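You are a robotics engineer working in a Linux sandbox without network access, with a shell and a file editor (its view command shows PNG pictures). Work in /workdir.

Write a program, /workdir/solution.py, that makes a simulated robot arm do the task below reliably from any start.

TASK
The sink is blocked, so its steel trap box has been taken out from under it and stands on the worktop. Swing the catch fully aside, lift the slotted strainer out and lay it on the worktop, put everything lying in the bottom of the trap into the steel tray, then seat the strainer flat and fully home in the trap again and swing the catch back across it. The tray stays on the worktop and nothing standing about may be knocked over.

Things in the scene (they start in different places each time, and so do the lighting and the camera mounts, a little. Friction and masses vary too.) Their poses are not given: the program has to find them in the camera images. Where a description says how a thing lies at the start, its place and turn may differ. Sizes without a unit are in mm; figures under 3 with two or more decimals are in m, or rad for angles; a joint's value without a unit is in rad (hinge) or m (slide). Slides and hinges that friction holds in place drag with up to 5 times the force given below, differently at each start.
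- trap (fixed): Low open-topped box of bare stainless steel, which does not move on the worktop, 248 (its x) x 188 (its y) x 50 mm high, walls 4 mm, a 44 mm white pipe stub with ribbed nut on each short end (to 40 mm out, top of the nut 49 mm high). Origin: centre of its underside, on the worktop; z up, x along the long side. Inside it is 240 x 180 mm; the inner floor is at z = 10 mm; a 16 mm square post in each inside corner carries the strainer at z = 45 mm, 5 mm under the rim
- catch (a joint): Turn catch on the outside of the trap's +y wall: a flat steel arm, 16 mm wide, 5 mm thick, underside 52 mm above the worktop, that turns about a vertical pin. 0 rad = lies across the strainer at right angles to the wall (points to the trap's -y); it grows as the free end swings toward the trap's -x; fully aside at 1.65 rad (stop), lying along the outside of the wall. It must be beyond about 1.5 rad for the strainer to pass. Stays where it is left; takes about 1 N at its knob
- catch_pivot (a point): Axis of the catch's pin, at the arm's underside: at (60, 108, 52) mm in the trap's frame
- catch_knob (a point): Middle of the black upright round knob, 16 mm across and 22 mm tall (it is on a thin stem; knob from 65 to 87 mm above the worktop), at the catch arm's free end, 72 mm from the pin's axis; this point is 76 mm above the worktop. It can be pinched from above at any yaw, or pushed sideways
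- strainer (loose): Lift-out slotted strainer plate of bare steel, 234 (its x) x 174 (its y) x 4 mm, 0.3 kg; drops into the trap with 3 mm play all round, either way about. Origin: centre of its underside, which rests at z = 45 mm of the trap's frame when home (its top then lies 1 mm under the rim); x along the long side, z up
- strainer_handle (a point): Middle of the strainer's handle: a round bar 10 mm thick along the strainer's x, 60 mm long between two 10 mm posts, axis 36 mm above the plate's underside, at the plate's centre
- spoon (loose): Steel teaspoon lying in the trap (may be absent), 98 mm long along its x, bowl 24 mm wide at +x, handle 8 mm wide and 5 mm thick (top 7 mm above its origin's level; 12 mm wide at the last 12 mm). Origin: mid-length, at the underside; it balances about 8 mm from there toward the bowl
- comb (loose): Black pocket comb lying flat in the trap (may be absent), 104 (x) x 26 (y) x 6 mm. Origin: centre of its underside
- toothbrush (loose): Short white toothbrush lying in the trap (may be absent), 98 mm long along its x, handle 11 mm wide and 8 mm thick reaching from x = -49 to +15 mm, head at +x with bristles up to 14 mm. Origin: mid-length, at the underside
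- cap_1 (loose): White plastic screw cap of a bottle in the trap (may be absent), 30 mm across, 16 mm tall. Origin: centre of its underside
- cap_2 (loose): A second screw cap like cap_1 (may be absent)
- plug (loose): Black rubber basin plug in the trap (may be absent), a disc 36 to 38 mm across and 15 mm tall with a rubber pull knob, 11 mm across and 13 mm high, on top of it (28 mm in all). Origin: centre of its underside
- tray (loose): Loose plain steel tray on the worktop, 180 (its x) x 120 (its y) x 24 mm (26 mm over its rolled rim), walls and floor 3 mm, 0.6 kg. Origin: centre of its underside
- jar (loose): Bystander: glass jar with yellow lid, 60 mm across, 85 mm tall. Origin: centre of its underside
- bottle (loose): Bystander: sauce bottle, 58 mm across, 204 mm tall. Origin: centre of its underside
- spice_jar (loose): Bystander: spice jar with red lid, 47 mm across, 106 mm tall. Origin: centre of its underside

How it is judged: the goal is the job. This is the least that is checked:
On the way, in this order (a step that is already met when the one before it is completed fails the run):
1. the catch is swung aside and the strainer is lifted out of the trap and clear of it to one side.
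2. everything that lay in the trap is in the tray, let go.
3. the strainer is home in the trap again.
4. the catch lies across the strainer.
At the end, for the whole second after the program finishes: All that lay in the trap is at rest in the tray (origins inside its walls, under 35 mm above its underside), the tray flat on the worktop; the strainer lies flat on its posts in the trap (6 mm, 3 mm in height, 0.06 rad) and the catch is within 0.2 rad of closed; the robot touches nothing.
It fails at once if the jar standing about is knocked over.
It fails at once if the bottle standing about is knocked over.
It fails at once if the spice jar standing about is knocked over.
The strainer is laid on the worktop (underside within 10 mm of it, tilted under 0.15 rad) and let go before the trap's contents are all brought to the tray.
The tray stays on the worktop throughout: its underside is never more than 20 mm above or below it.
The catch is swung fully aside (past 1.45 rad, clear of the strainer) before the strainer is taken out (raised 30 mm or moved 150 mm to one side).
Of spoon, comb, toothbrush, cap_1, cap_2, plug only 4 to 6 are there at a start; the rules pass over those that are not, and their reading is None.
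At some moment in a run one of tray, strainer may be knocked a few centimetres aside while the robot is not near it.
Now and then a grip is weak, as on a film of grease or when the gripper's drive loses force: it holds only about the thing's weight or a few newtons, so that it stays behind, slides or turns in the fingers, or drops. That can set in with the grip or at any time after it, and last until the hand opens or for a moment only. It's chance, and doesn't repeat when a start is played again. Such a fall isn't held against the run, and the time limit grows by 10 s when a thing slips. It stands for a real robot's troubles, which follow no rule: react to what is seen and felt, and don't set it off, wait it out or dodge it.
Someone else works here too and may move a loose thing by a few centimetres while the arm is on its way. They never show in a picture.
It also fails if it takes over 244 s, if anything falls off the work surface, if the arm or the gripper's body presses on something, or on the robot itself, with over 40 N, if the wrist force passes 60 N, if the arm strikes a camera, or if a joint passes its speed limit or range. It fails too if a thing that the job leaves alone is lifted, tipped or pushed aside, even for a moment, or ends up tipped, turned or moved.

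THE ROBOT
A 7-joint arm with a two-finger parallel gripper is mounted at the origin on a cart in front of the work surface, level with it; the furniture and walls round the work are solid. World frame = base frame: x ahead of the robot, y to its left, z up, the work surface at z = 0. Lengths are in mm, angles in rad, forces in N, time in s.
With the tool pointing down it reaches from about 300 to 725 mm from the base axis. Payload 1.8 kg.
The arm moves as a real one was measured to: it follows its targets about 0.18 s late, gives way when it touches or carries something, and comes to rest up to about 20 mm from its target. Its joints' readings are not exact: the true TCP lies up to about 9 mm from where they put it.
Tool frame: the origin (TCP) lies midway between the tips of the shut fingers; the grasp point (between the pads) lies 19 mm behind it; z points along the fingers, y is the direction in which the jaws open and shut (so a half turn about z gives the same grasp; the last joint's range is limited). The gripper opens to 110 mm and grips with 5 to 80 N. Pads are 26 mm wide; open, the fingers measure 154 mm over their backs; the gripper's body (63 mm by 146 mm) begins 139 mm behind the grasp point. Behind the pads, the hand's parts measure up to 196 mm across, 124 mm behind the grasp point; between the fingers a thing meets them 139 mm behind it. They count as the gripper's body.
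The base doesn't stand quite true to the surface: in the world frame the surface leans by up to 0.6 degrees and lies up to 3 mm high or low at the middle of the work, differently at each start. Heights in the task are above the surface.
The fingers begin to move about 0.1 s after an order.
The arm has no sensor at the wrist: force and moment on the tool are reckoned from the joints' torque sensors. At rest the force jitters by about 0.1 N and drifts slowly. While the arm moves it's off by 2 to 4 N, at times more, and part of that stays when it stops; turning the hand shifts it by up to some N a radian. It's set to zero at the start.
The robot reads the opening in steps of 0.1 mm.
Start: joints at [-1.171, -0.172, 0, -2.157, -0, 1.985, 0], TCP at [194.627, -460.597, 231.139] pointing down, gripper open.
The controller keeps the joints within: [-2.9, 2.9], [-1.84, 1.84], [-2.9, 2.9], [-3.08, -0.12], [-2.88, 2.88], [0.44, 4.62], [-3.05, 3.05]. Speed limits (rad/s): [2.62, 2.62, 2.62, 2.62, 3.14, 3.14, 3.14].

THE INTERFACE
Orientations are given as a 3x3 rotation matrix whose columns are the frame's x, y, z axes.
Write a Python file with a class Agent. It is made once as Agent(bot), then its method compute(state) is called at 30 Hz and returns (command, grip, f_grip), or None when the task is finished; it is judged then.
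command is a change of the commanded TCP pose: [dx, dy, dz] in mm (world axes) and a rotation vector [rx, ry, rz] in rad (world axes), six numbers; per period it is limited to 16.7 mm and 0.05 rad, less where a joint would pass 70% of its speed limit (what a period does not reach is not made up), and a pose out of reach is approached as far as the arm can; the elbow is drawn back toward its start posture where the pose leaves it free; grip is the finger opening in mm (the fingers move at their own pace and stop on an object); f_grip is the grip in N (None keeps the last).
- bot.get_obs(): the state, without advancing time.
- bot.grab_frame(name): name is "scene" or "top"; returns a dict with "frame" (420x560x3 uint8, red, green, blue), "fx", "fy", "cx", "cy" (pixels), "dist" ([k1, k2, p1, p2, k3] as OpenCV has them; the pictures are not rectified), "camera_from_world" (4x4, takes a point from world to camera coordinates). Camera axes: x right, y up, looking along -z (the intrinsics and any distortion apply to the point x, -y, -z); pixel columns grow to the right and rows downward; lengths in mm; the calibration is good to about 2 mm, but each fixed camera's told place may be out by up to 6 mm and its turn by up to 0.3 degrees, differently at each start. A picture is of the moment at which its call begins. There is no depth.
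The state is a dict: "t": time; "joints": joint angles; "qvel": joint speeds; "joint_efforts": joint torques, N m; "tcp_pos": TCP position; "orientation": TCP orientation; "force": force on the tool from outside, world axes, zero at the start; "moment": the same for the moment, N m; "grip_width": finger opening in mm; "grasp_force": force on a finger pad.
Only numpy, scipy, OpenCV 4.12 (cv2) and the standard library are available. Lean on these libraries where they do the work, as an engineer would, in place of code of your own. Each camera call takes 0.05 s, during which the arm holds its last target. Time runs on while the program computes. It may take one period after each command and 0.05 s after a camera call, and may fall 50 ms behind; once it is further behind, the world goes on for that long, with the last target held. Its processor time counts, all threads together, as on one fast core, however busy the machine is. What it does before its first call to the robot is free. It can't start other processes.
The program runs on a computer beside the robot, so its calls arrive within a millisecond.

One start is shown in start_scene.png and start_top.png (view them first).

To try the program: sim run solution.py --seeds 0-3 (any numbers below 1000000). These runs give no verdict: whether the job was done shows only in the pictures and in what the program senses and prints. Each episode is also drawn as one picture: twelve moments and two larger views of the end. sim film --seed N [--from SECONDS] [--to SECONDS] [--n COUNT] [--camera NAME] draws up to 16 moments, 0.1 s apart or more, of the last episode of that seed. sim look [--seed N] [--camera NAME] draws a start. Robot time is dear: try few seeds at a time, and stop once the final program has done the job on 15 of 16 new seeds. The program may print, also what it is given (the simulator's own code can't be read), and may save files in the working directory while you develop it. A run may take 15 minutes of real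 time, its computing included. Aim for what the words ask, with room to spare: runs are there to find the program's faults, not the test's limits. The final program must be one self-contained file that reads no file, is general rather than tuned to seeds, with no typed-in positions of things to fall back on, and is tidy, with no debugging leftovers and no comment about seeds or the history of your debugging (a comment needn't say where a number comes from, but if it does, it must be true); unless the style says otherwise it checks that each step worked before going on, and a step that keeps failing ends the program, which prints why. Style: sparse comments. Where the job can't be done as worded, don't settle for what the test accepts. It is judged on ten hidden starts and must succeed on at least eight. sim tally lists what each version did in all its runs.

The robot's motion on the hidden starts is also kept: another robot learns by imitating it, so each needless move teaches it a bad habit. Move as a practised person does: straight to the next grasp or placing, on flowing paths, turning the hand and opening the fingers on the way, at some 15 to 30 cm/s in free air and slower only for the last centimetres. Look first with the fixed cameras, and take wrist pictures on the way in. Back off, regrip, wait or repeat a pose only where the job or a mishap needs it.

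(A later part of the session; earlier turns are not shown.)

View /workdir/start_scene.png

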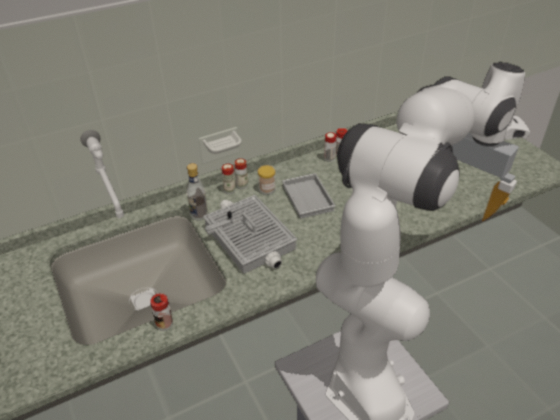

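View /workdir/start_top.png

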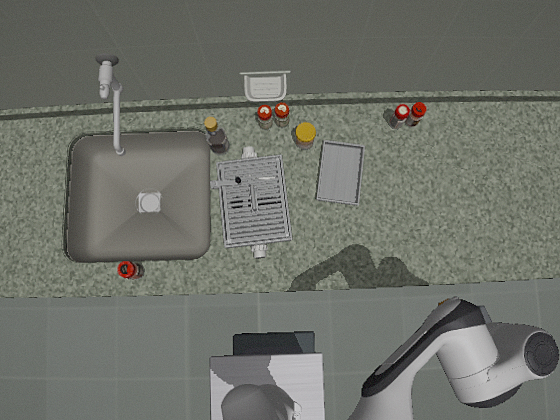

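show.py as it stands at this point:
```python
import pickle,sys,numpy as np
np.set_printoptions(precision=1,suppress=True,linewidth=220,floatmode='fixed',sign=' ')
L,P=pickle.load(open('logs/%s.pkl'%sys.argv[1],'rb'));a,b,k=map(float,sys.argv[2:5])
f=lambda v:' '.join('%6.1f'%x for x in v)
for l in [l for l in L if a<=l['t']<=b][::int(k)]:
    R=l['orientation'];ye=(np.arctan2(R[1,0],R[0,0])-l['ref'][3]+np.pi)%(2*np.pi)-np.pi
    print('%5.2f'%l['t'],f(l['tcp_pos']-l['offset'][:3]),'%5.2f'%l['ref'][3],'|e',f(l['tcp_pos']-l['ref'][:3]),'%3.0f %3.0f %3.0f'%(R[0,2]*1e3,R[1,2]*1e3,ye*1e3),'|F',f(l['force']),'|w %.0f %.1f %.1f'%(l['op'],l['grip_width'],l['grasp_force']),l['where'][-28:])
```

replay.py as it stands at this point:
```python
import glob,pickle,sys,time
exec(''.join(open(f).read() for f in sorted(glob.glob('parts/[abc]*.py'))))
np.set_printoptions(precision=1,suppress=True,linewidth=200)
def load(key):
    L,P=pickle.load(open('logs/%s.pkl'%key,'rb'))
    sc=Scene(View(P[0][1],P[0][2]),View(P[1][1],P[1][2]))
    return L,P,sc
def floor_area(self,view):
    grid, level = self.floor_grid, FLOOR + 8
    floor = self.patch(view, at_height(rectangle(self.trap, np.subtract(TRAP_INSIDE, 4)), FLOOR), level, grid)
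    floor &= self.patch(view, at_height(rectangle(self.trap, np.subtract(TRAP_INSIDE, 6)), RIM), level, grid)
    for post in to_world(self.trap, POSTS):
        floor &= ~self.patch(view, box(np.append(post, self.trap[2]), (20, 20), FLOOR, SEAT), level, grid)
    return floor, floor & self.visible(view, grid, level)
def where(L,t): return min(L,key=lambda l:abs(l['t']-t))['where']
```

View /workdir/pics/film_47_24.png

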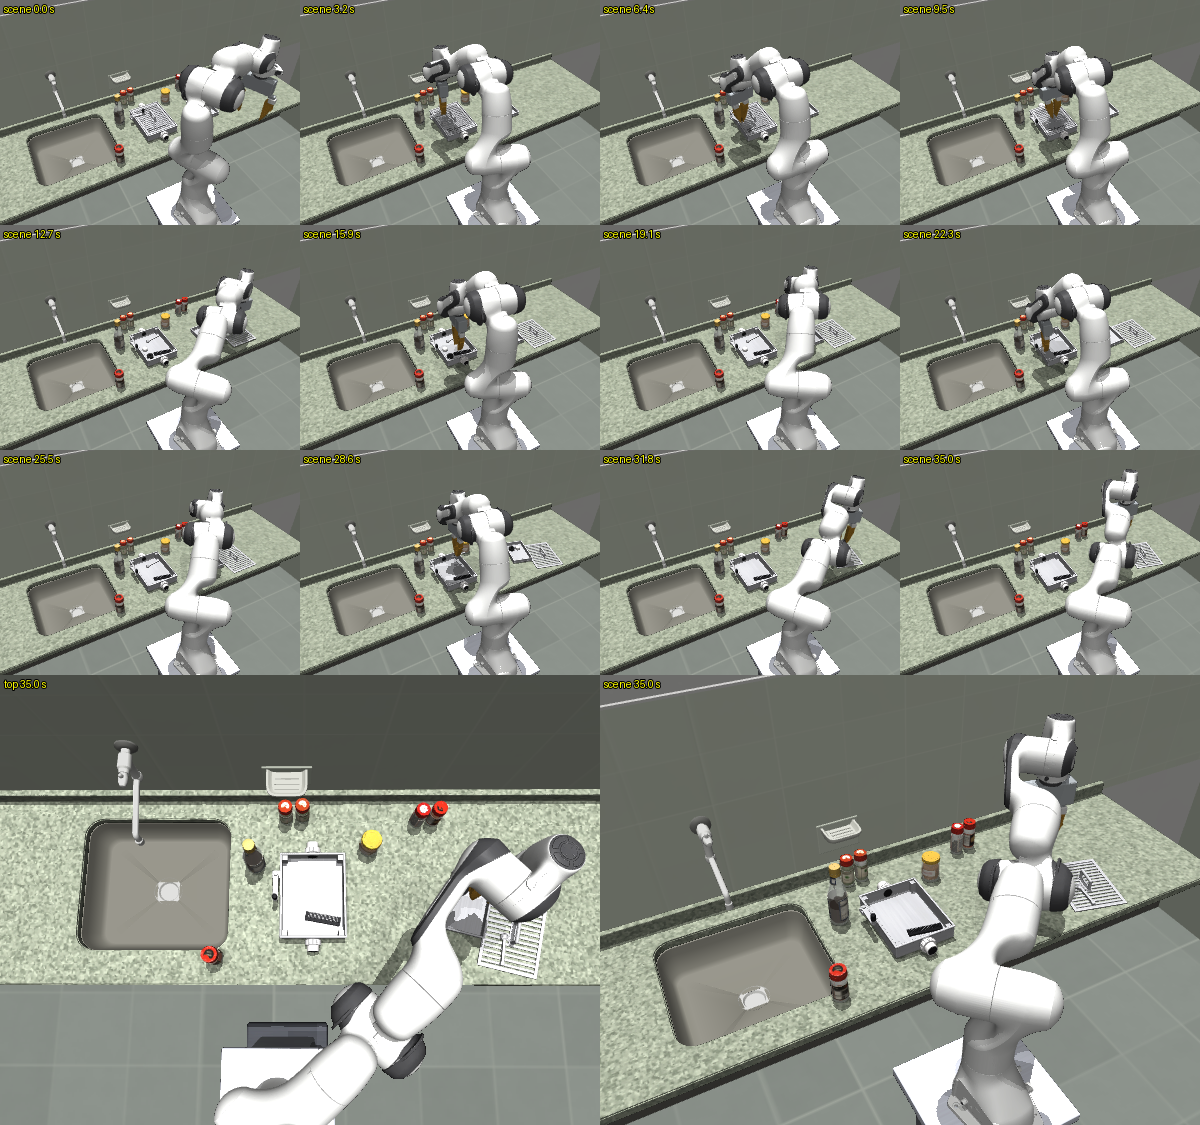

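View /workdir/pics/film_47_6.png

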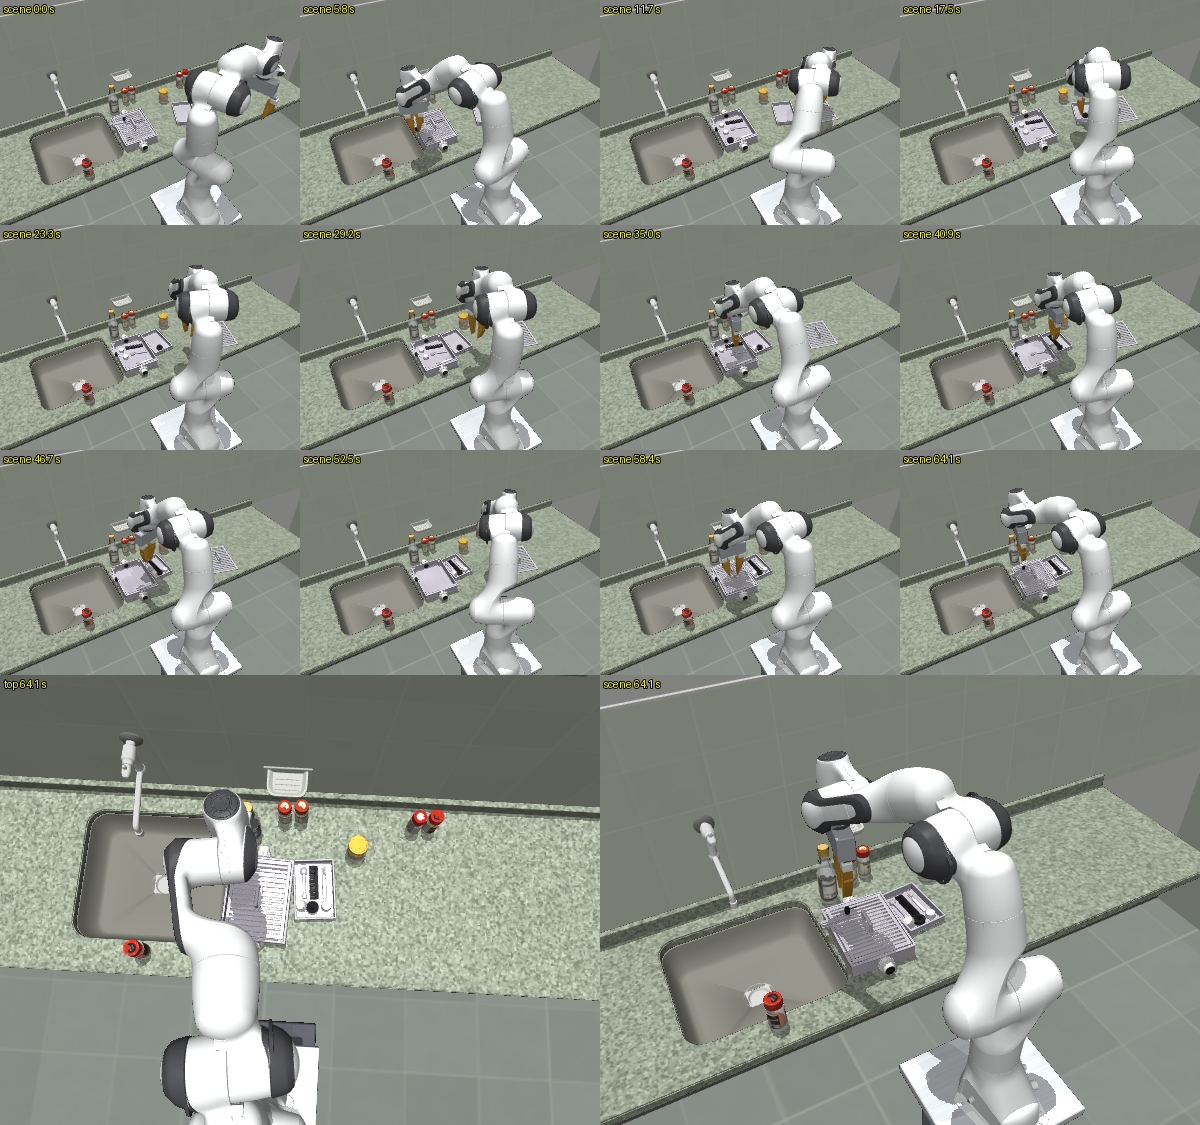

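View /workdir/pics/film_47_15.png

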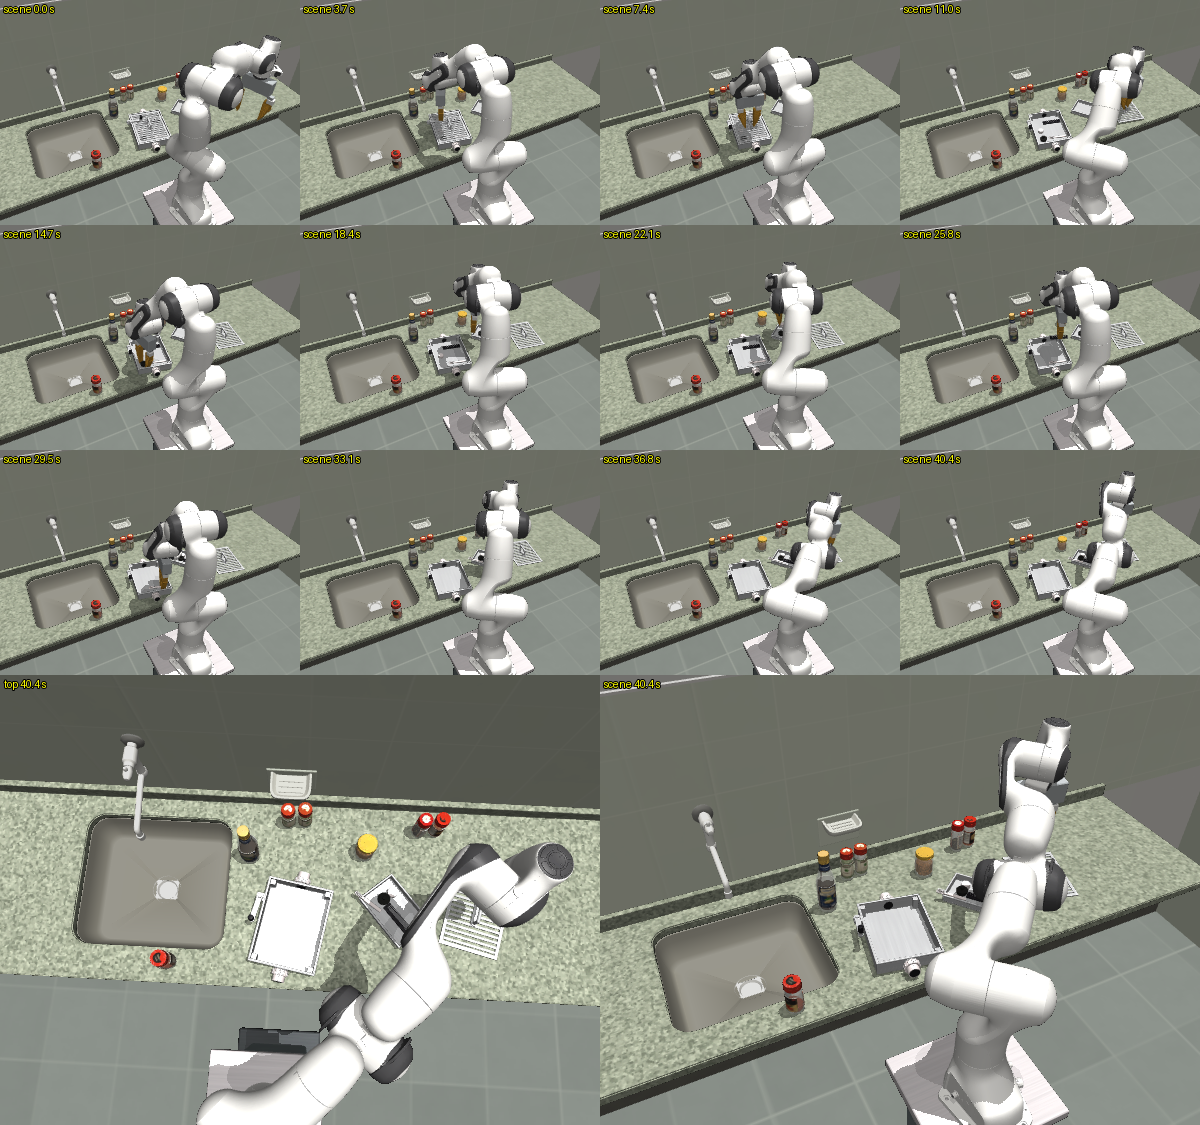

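```bash
cd /workdir; echo slip; python show.py 198313 20.3 21.9 3;  python show.py 198313 25.4 26.9 3; echo catch24; python show.py 189697 2.3 3.5 3; cat > t8.py <<'E'
from replay import *
np.set_printoptions(precision=2)
for key in sys.argv[1:]:
    L,P,sc=load(key); print(key)
    S=[l for l in L if 'seat_strainer' in l['where']]
    for l in S[-22::2]:
        p=(l['tcp_pos']-l['offset'][:3]); r=(l['ref'][:3]-l['offset'][:3])
        print('%.2f'%l['t'],to_local(sc.trap,p[:2]).round(1),'%.1f %.1f'%(p[2],r[2]),'F',l['force'].round(1),'M',l['moment'],(l['orientation'][:2,2]*1000).round(),l['where'][-14:])
E
python t8.py 190789 191548 198313 197806
```

```text
slip
20.37  572.5   93.3   12.7 -1.37 |e   -1.3   -1.6   -1.3  -9   3   0 |F   -0.4   -0.9   -0.9 |w 0 47.9 0.0 ersist/fetch_next/pick/close
20.47  573.8   93.9   12.9 -1.37 |e   -0.0   -0.9   -1.0  -5   3   1 |F   -0.5   -0.4    0.3 |w 0 47.9 0.0 ersist/fetch_next/pick/close
20.57  574.2   94.6   12.8 -1.37 |e    0.4   -0.3   -1.1  -2   3   2 |F   -1.1   -1.9    3.4 |w 0 26.6 20.0 ersist/fetch_next/pick/close
20.67  574.3   94.2   12.9 -1.37 |e    0.5   -0.6   -1.1  -2   2   2 |F   -0.2   -1.6    0.9 |w 0 26.6 20.0 /fetch_next/place/until/tick
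20.77  574.4   94.2   12.9 -1.37 |e    0.5   -0.6   -1.0  -2   1   2 |F    0.0   -1.2    0.1 |w 0 27.1 5.9 /fetch_next/place/until/tick
20.87  574.7   94.4   14.7 -1.37 |e    0.9   -0.4   -0.0  -0   0   3 |F    0.3   -2.0   -1.4 |w 0 28.8 1.0 /fetch_next/place/until/tick
20.97  573.4   93.6   24.7 -1.37 |e   -0.4   -1.3    1.0  -2  -2   3 |F   -1.2   -0.7   -2.4 |w 0 27.6 0.8 /fetch_next/place/until/tick
21.07  573.8   92.4   43.8 -1.37 |e   -0.0   -2.4    0.8  -1  -6   2 |F    0.5    0.6   -1.0 |w 0 4.9 0.0 /fetch_next/place/until/tick
21.17  575.1   89.9   63.0 -1.37 |e    0.6  -12.9  -10.9   6  -6  -8 |F   -0.1    1.5    1.9 |w 48 0.6 0.0 etch_next/find_again/release
21.27  574.2   80.9   73.4 -1.38 |e    1.3   -4.0   -1.1  11  -5  -2 |F    0.9    1.7    2.9 |w 48 0.4 0.0 ind_again/release/until/tick
21.37  571.0   64.1   75.2 -1.39 |e   -0.2   -3.0   -0.0   8  -5  -1 |F    0.6   -0.4   -0.1 |w 48 26.4 0.0 earch/stand_aside/until/tick
21.47  569.2   50.6   75.9 -1.40 |e   -0.7   -2.2    0.1   2  -6  -5 |F    0.2   -1.7   -1.3 |w 48 45.3 0.0 earch/stand_aside/until/tick
21.57  569.0   47.6   80.8 -1.40 |e   -0.3    0.4    2.2  -4  -6  -6 |F    0.5   -0.7   -1.9 |w 48 47.7 0.0 earch/stand_aside/until/tick
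21.67  569.7   47.4   94.8 -1.40 |e    0.4    0.7    3.0  -7  -5  -3 |F   -0.0    0.5   -1.3 |w 48 47.9 0.0 earch/stand_aside/until/tick
21.77  570.1   44.4  111.3 -1.40 |e    1.5   -0.2    0.4  -1  -3  -0 |F    0.6    0.8    0.4 |w 48 47.9 0.0 earch/stand_aside/until/tick
21.87  566.8   35.4  121.4 -1.40 |e    0.9   -1.0   -1.6   5  -2   2 |F    0.3    1.3    1.9 |w 48 47.9 0.0 earch/stand_aside/until/tick
25.41  574.0   93.3   23.3 -1.37 |e   -0.5   -0.4   -0.6  -8   4  -0 |F    0.2    0.7   -0.7 |w 48 47.9 0.0 t/fetch_next/pick/lower/tick
25.51  574.1   93.1   15.0 -1.37 |e   -0.4   -0.5   -0.6  -9   4  -1 |F    0.4   -0.3   -1.3 |w 48 47.9 0.0 t/fetch_next/pick/lower/tick
25.66  575.0   93.5   13.5 -1.37 |e    0.4   -0.1   -0.5  -4   4  -0 |F    0.7   -0.0   -0.5 |w 0 47.9 0.0 ersist/fetch_next/pick/close
25.76  575.4   94.1   13.4 -1.37 |e    0.8    0.5   -0.5  -2   3   1 |F    0.2   -0.6    0.2 |w 0 43.1 0.0 ersist/fetch_next/pick/close
25.86  575.4   94.0   13.3 -1.37 |e    0.8    0.4   -0.6  -2   2   1 |F    0.9   -0.4    0.6 |w 0 25.1 20.0 ersist/fetch_next/pick/close
25.96  575.4   93.8   13.3 -1.37 |e    0.8    0.1   -0.6  -1   1   1 |F    0.1   -0.8    1.1 |w 0 25.1 20.0 /fetch_next/place/until/tick
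26.06  575.5   93.8   13.6 -1.37 |e    1.0    0.1   -0.4  -1   0   2 |F   -0.4   -0.6   -0.6 |w 0 27.8 3.3 /fetch_next/place/until/tick
26.16  575.7   93.4   17.5 -1.37 |e    1.2   -0.2    1.1   1  -1   2 |F    0.4   -0.2   -2.5 |w 0 28.6 1.0 /fetch_next/place/until/tick
26.26  574.1   92.1   30.8 -1.37 |e   -0.4   -1.6    1.6  -2  -4   1 |F   -0.2   -0.9   -1.8 |w 0 18.3 0.0 /fetch_next/place/until/tick
26.36  574.8   91.1   51.1 -1.37 |e    0.2   -2.2    0.8   1  -5  -3 |F    0.9   -0.0   -0.8 |w 0 2.3 0.0 /fetch_next/place/until/tick
26.46  575.6   86.9   68.0 -1.38 |e    1.2   -5.7   -3.9   8  -5  -5 |F   -0.1    1.8    1.2 |w 48 0.4 0.0 ind_again/release/until/tick
26.56  574.1   75.3   75.4 -1.38 |e    1.1   -2.3    0.7  11  -4  -2 |F   -0.1    0.5    1.0 |w 48 14.7 0.0 earch/stand_aside/until/tick
26.66  571.3   61.9   77.6 -1.39 |e   -0.4   -2.2    0.4   5  -5  -3 |F    0.0   -2.4   -0.8 |w 48 42.6 0.0 earch/stand_aside/until/tick
26.76  570.5   56.6   81.3 -1.40 |e   -0.5   -0.2    1.9  -0  -6  -5 |F    0.7   -1.4   -1.7 |w 48 47.4 0.0 earch/stand_aside/until/tick
26.86  570.8   56.7   92.4 -1.40 |e   -0.0    1.0    3.7  -5  -5  -4 |F    0.4   -0.0   -1.4 |w 48 47.9 0.0 earch/stand_aside/until/tick
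catch24
 2.33  541.5 -139.6  220.5  0.79 |e    0.7   -1.2   -1.9   2  -1  -0 |F    1.7   -2.3    2.2 |w 44 44.0 0.0 catch/swing_catch/until/tick
 2.42  561.9 -121.1  207.2  0.91 |e    0.5   -1.7   -1.8   2  -3  -0 |F    2.6   -2.4    1.3 |w 44 44.0 0.0 catch/swing_catch/until/tick
 2.52  582.0 -102.1  188.9  1.03 |e    0.1   -1.8   -0.7   1  -2  -0 |F    2.7   -3.7    1.2 |w 44 44.0 0.0 catch/swing_catch/until/tick
 2.62  600.8  -83.7  167.5  1.14 |e   -0.7   -1.5   -0.2  -2   1  -1 |F    1.9   -2.0    1.1 |w 44 44.0 0.0 catch/swing_catch/until/tick
 2.77  612.3  -47.7  130.8  1.26 |e   -1.4   -1.1   -2.2  -3   8  -3 |F    3.6   -1.4   -0.2 |w 44 44.0 0.0 catch/swing_catch/lower/tick
 2.88  617.6  -40.4  108.5  1.29 |e   -2.5    0.4   -2.5  -6  12  -5 |F    3.0   -0.9   -0.6 |w 44 44.0 0.0 catch/swing_catch/lower/tick
 2.98  620.4  -39.4   89.8  1.30 |e   -1.4   -0.1    0.0  -7   9  -5 |F    0.7   -1.1    7.6 |w 44 44.0 6.1 en_catch/swing_catch/release
 3.08  627.2  -44.1   82.7  1.30 |e    5.4   -4.7   -7.0   4   5  -7 |F    5.7   -1.6   -1.8 |w 44 44.0 0.0 ing_catch/release/until/tick
 3.17  625.4  -46.4   80.0  1.30 |e    3.6   -7.0   -9.7   0   2 -10 |F    2.6   -4.2   -1.9 |w 44 44.0 0.0 h/find_catch/rise/until/tick
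 3.27  622.7  -40.7   85.8  1.30 |e    0.9   -1.3   -3.9  -4  -2  -0 |F    3.4   -1.8   -1.0 |w 44 44.0 0.2 h/find_catch/rise/until/tick
 3.38  622.0  -37.2   95.6  1.30 |e    0.2    2.1    3.2  -2  -3   1 |F    2.7   -0.9   -1.8 |w 44 44.0 0.0 h/find_catch/rise/until/tick
 3.48  620.2  -38.1  110.2  1.30 |e   -1.6    1.2    4.6  -4  -1  -3 |F    3.5   -2.1   -2.9 |w 44 44.0 0.0 h/find_catch/rise/until/tick
190789
36.56 [-3.3  1.5] 66.4 64.4 F [-0.6 -0.1 -2.7] M [ 0.05 -0.08 -0.04] [-4.  5.] ner/lower/tick
36.62 [-3.   0.5] 61.8 61.7 F [-1.  -0.3 -1. ] M [-0.16 -0.09 -0.06] [-5.  7.] ner/lower/tick
36.69 [-2.3 -0.6] 58.9 60.5 F [ 0.2 -1.1 -0.9] M [-0.18 -0.06 -0.  ] [-3.  6.] ner/lower/tick
36.76 [-2.4 -0.8] 57.0 58.9 F [-2.  -0.2  0.6] M [-0.24 -0.09 -0.07] [-2.  4.] ner/lower/tick
36.83 [-2.5 -0.3] 56.0 57.0 F [-1.2 -0.1  0.2] M [-0.22 -0.03 -0.07] [-1.  3.] ner/lower/tick
36.89 [-2.4  0.1] 55.3 55.1 F [0.8 0.2 0.7] M [-0.15  0.18  0.06] [-0.  1.] ner/lower/tick
36.96 [-2.4 -0.1] 54.4 53.3 F [-0.1  0.5  1.7] M [-0.05  0.09 -0.02] [ 1. -1.] ner/lower/tick
37.02 [-2.6 -0.2] 53.2 51.4 F [-1.2 -0.3  0.7] M [ 0.19 -0.04 -0.06] [ 2. -2.] ner/lower/tick
37.09 [-2.6 -0.1] 52.3 49.5 F [-2.1  0.5  6.4] M [0.16 0.69 0.03] [ 2. -3.] ner/lower/tick
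37.16 [-2.4 -0.2] 52.3 52.3 F [-1.3  2.4  9. ] M [0.21 0.94 0.09] [ 2. -5.] rainer/release
37.23 [-2.2 -0.2] 52.2 52.3 F [-2.3  2.1 12. ] M [0.4  1.14 0.06] [ 2. -6.] ase/until/tick
191548
38.17 [-3.  -1.4] 73.6 72.9 F [ 2.   1.4 -3.8] M [0.11 0.1  0.04] [0. 1.] ner/lower/tick
38.23 [-3.2 -1.1] 66.3 65.1 F [ 1.1  0.5 -4.3] M [0.03 0.09 0.01] [-4.  4.] ner/lower/tick
38.30 [-2.  -1.2] 62.2 62.1 F [ 3.3  0.9 -2.3] M [ 0.02 -0.07  0.03] [-5.  5.] ner/lower/tick
38.37 [-0.5 -1.3] 59.3 60.9 F [ 1.2  0.5 -1.9] M [-0.01 -0.13  0.02] [-3.  5.] ner/lower/tick
38.43 [ 0.4 -1.4] 57.3 59.2 F [ 1.8  0.1 -2.1] M [-0.03 -0.12  0.02] [-1.  5.] ner/lower/tick
38.50 [ 0.3 -1.2] 56.3 57.3 F [ 0.4  0.3 -1. ] M [-0.03 -0.08  0.01] [0. 4.] ner/lower/tick
38.57 [ 0.4 -0.9] 55.8 55.4 F [ 0.8 -0.4 -0.5] M [ 0.04 -0.13 -0.03] [1. 3.] ner/lower/tick
38.63 [ 0.6 -0.6] 55.2 53.6 F [ 2.3 -0.  -0.2] M [ 0.09 -0.1  -0.02] [3. 2.] ner/lower/tick
38.70 [ 1.  -0.4] 54.1 51.7 F [2.  0.3 0.2] M [ 0.1  -0.13  0.02] [4. 1.] ner/lower/tick
38.77 [ 1.4 -0.4] 52.6 52.6 F [-1.8  0.6 12. ] M [0.28 0.84 0.06] [6. 0.] rainer/release
38.83 [ 1.9 -0.4] 52.6 52.6 F [0.8 0.9 4.3] M [0.19 0.2  0.05] [ 7. -1.] ase/until/tick
198313
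57.42 [ 1.  -0.9] 65.4 64.0 F [-6.7 -0.6 -5. ] M [-0.06  0.98 -0.72] [-2.  1.] ner/lower/tick
57.49 [ 0.5 -1.1] 60.3 60.8 F [-6.3  0.2 -3.7] M [-0.01  0.99 -0.8 ] [-5.  2.] ner/lower/tick
57.56 [ 1.1 -1.7] 57.0 59.0 F [-5.6 -1.3 -4. ] M [-0.2   0.84 -0.65] [-5.  2.] ner/lower/tick
57.62 [ 1.8 -1.8] 55.0 57.2 F [-7.2 -1.3 -2.8] M [-0.3   1.24 -0.75] [-4.  2.] ner/lower/tick
57.69 [ 1.8 -1.6] 54.1 55.3 F [-6.  -0.4 -1.4] M [-0.29  1.06 -0.69] [-3.  1.] ner/lower/tick
57.76 [ 1.9 -0.9] 53.3 53.4 F [-5.8 -0.4 -3. ] M [-0.07  0.83 -0.72] [-1.  1.] ner/lower/tick
57.83 [ 1.9 -0.6] 52.2 51.6 F [-5.7 -1.1 -2.1] M [-0.24  0.93 -0.57] [1. 0.] ner/lower/tick
57.89 [ 1.7 -0.6] 50.6 49.7 F [-5.8 -1.  -2.9] M [-0.12  0.86 -0.64] [ 2. -0.] ner/lower/tick
57.96 [ 1.8 -0.8] 49.9 47.8 F [-7.7 -0.   2.3] M [ 0.11  1.48 -0.74] [ 3. -1.] ner/lower/tick
58.02 [ 1.8 -0.8] 49.8 49.8 F [-8.5 -0.6  4.6] M [-0.07  1.69 -0.74] [ 3. -2.] rainer/release
58.09 [ 1.8 -0.8] 49.8 49.8 F [-9.  -0.3  6.1] M [-0.02  1.91 -0.74] [ 3. -3.] ase/until/tick
197806
38.14 [-2.8  0.6] 63.1 62.8 F [ 1.7 -1.3 -3.5] M [ 0.03 -0.3  -0.43] [-10.   6.] ner/lower/tick
38.21 [-3.7 -0.1] 59.6 60.7 F [ 2.3 -1.6 -2.6] M [ 0.05 -0.44 -0.41] [-10.   7.] ner/lower/tick
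38.27 [-4.9 -1.1] 57.2 59.0 F [ 1.9 -1.5 -1.9] M [ 0.06 -0.43 -0.4 ] [-7.  5.] ner/lower/tick
38.34 [-6.3 -1.2] 55.4 57.1 F [ 1.9 -2.2 -2.2] M [-0.17 -0.35 -0.49] [-5.  4.] ner/lower/tick
38.41 [-7.3 -0.5] 54.1 55.3 F [ 2.7 -1.4 -1.6] M [-0.01 -0.64 -0.52] [-3.  3.] ner/lower/tick
38.48 [-6.8  0.3] 53.3 53.4 F [ 2.6 -1.2 -2.8] M [-0.14 -0.42 -0.41] [1. 3.] ner/lower/tick
38.54 [-7.   0.4] 52.1 51.5 F [ 2.1 -1.4 -2.4] M [ 0.03 -0.43 -0.35] [3. 2.] ner/lower/tick
38.61 [-7.3  0.2] 50.6 49.7 F [ 3.2 -1.4 -2.2] M [ 0.04 -0.85 -0.34] [5. 2.] ner/lower/tick
38.67 [-6.9  0.1] 49.9 47.8 F [ 2.1 -1.4  1.6] M [-0.09 -0.31 -0.34] [7. 2.] ner/lower/tick
38.74 [-6.8  0. ] 49.9 49.9 F [-0.  -1.4  6.1] M [ 0.03  0.23 -0.29] [7. 1.] rainer/release
38.81 [-6.9  0. ] 49.8 49.9 F [-0.6 -1.1  8.3] M [ 0.13  0.45 -0.29] [7. 0.] ase/until/tick
```

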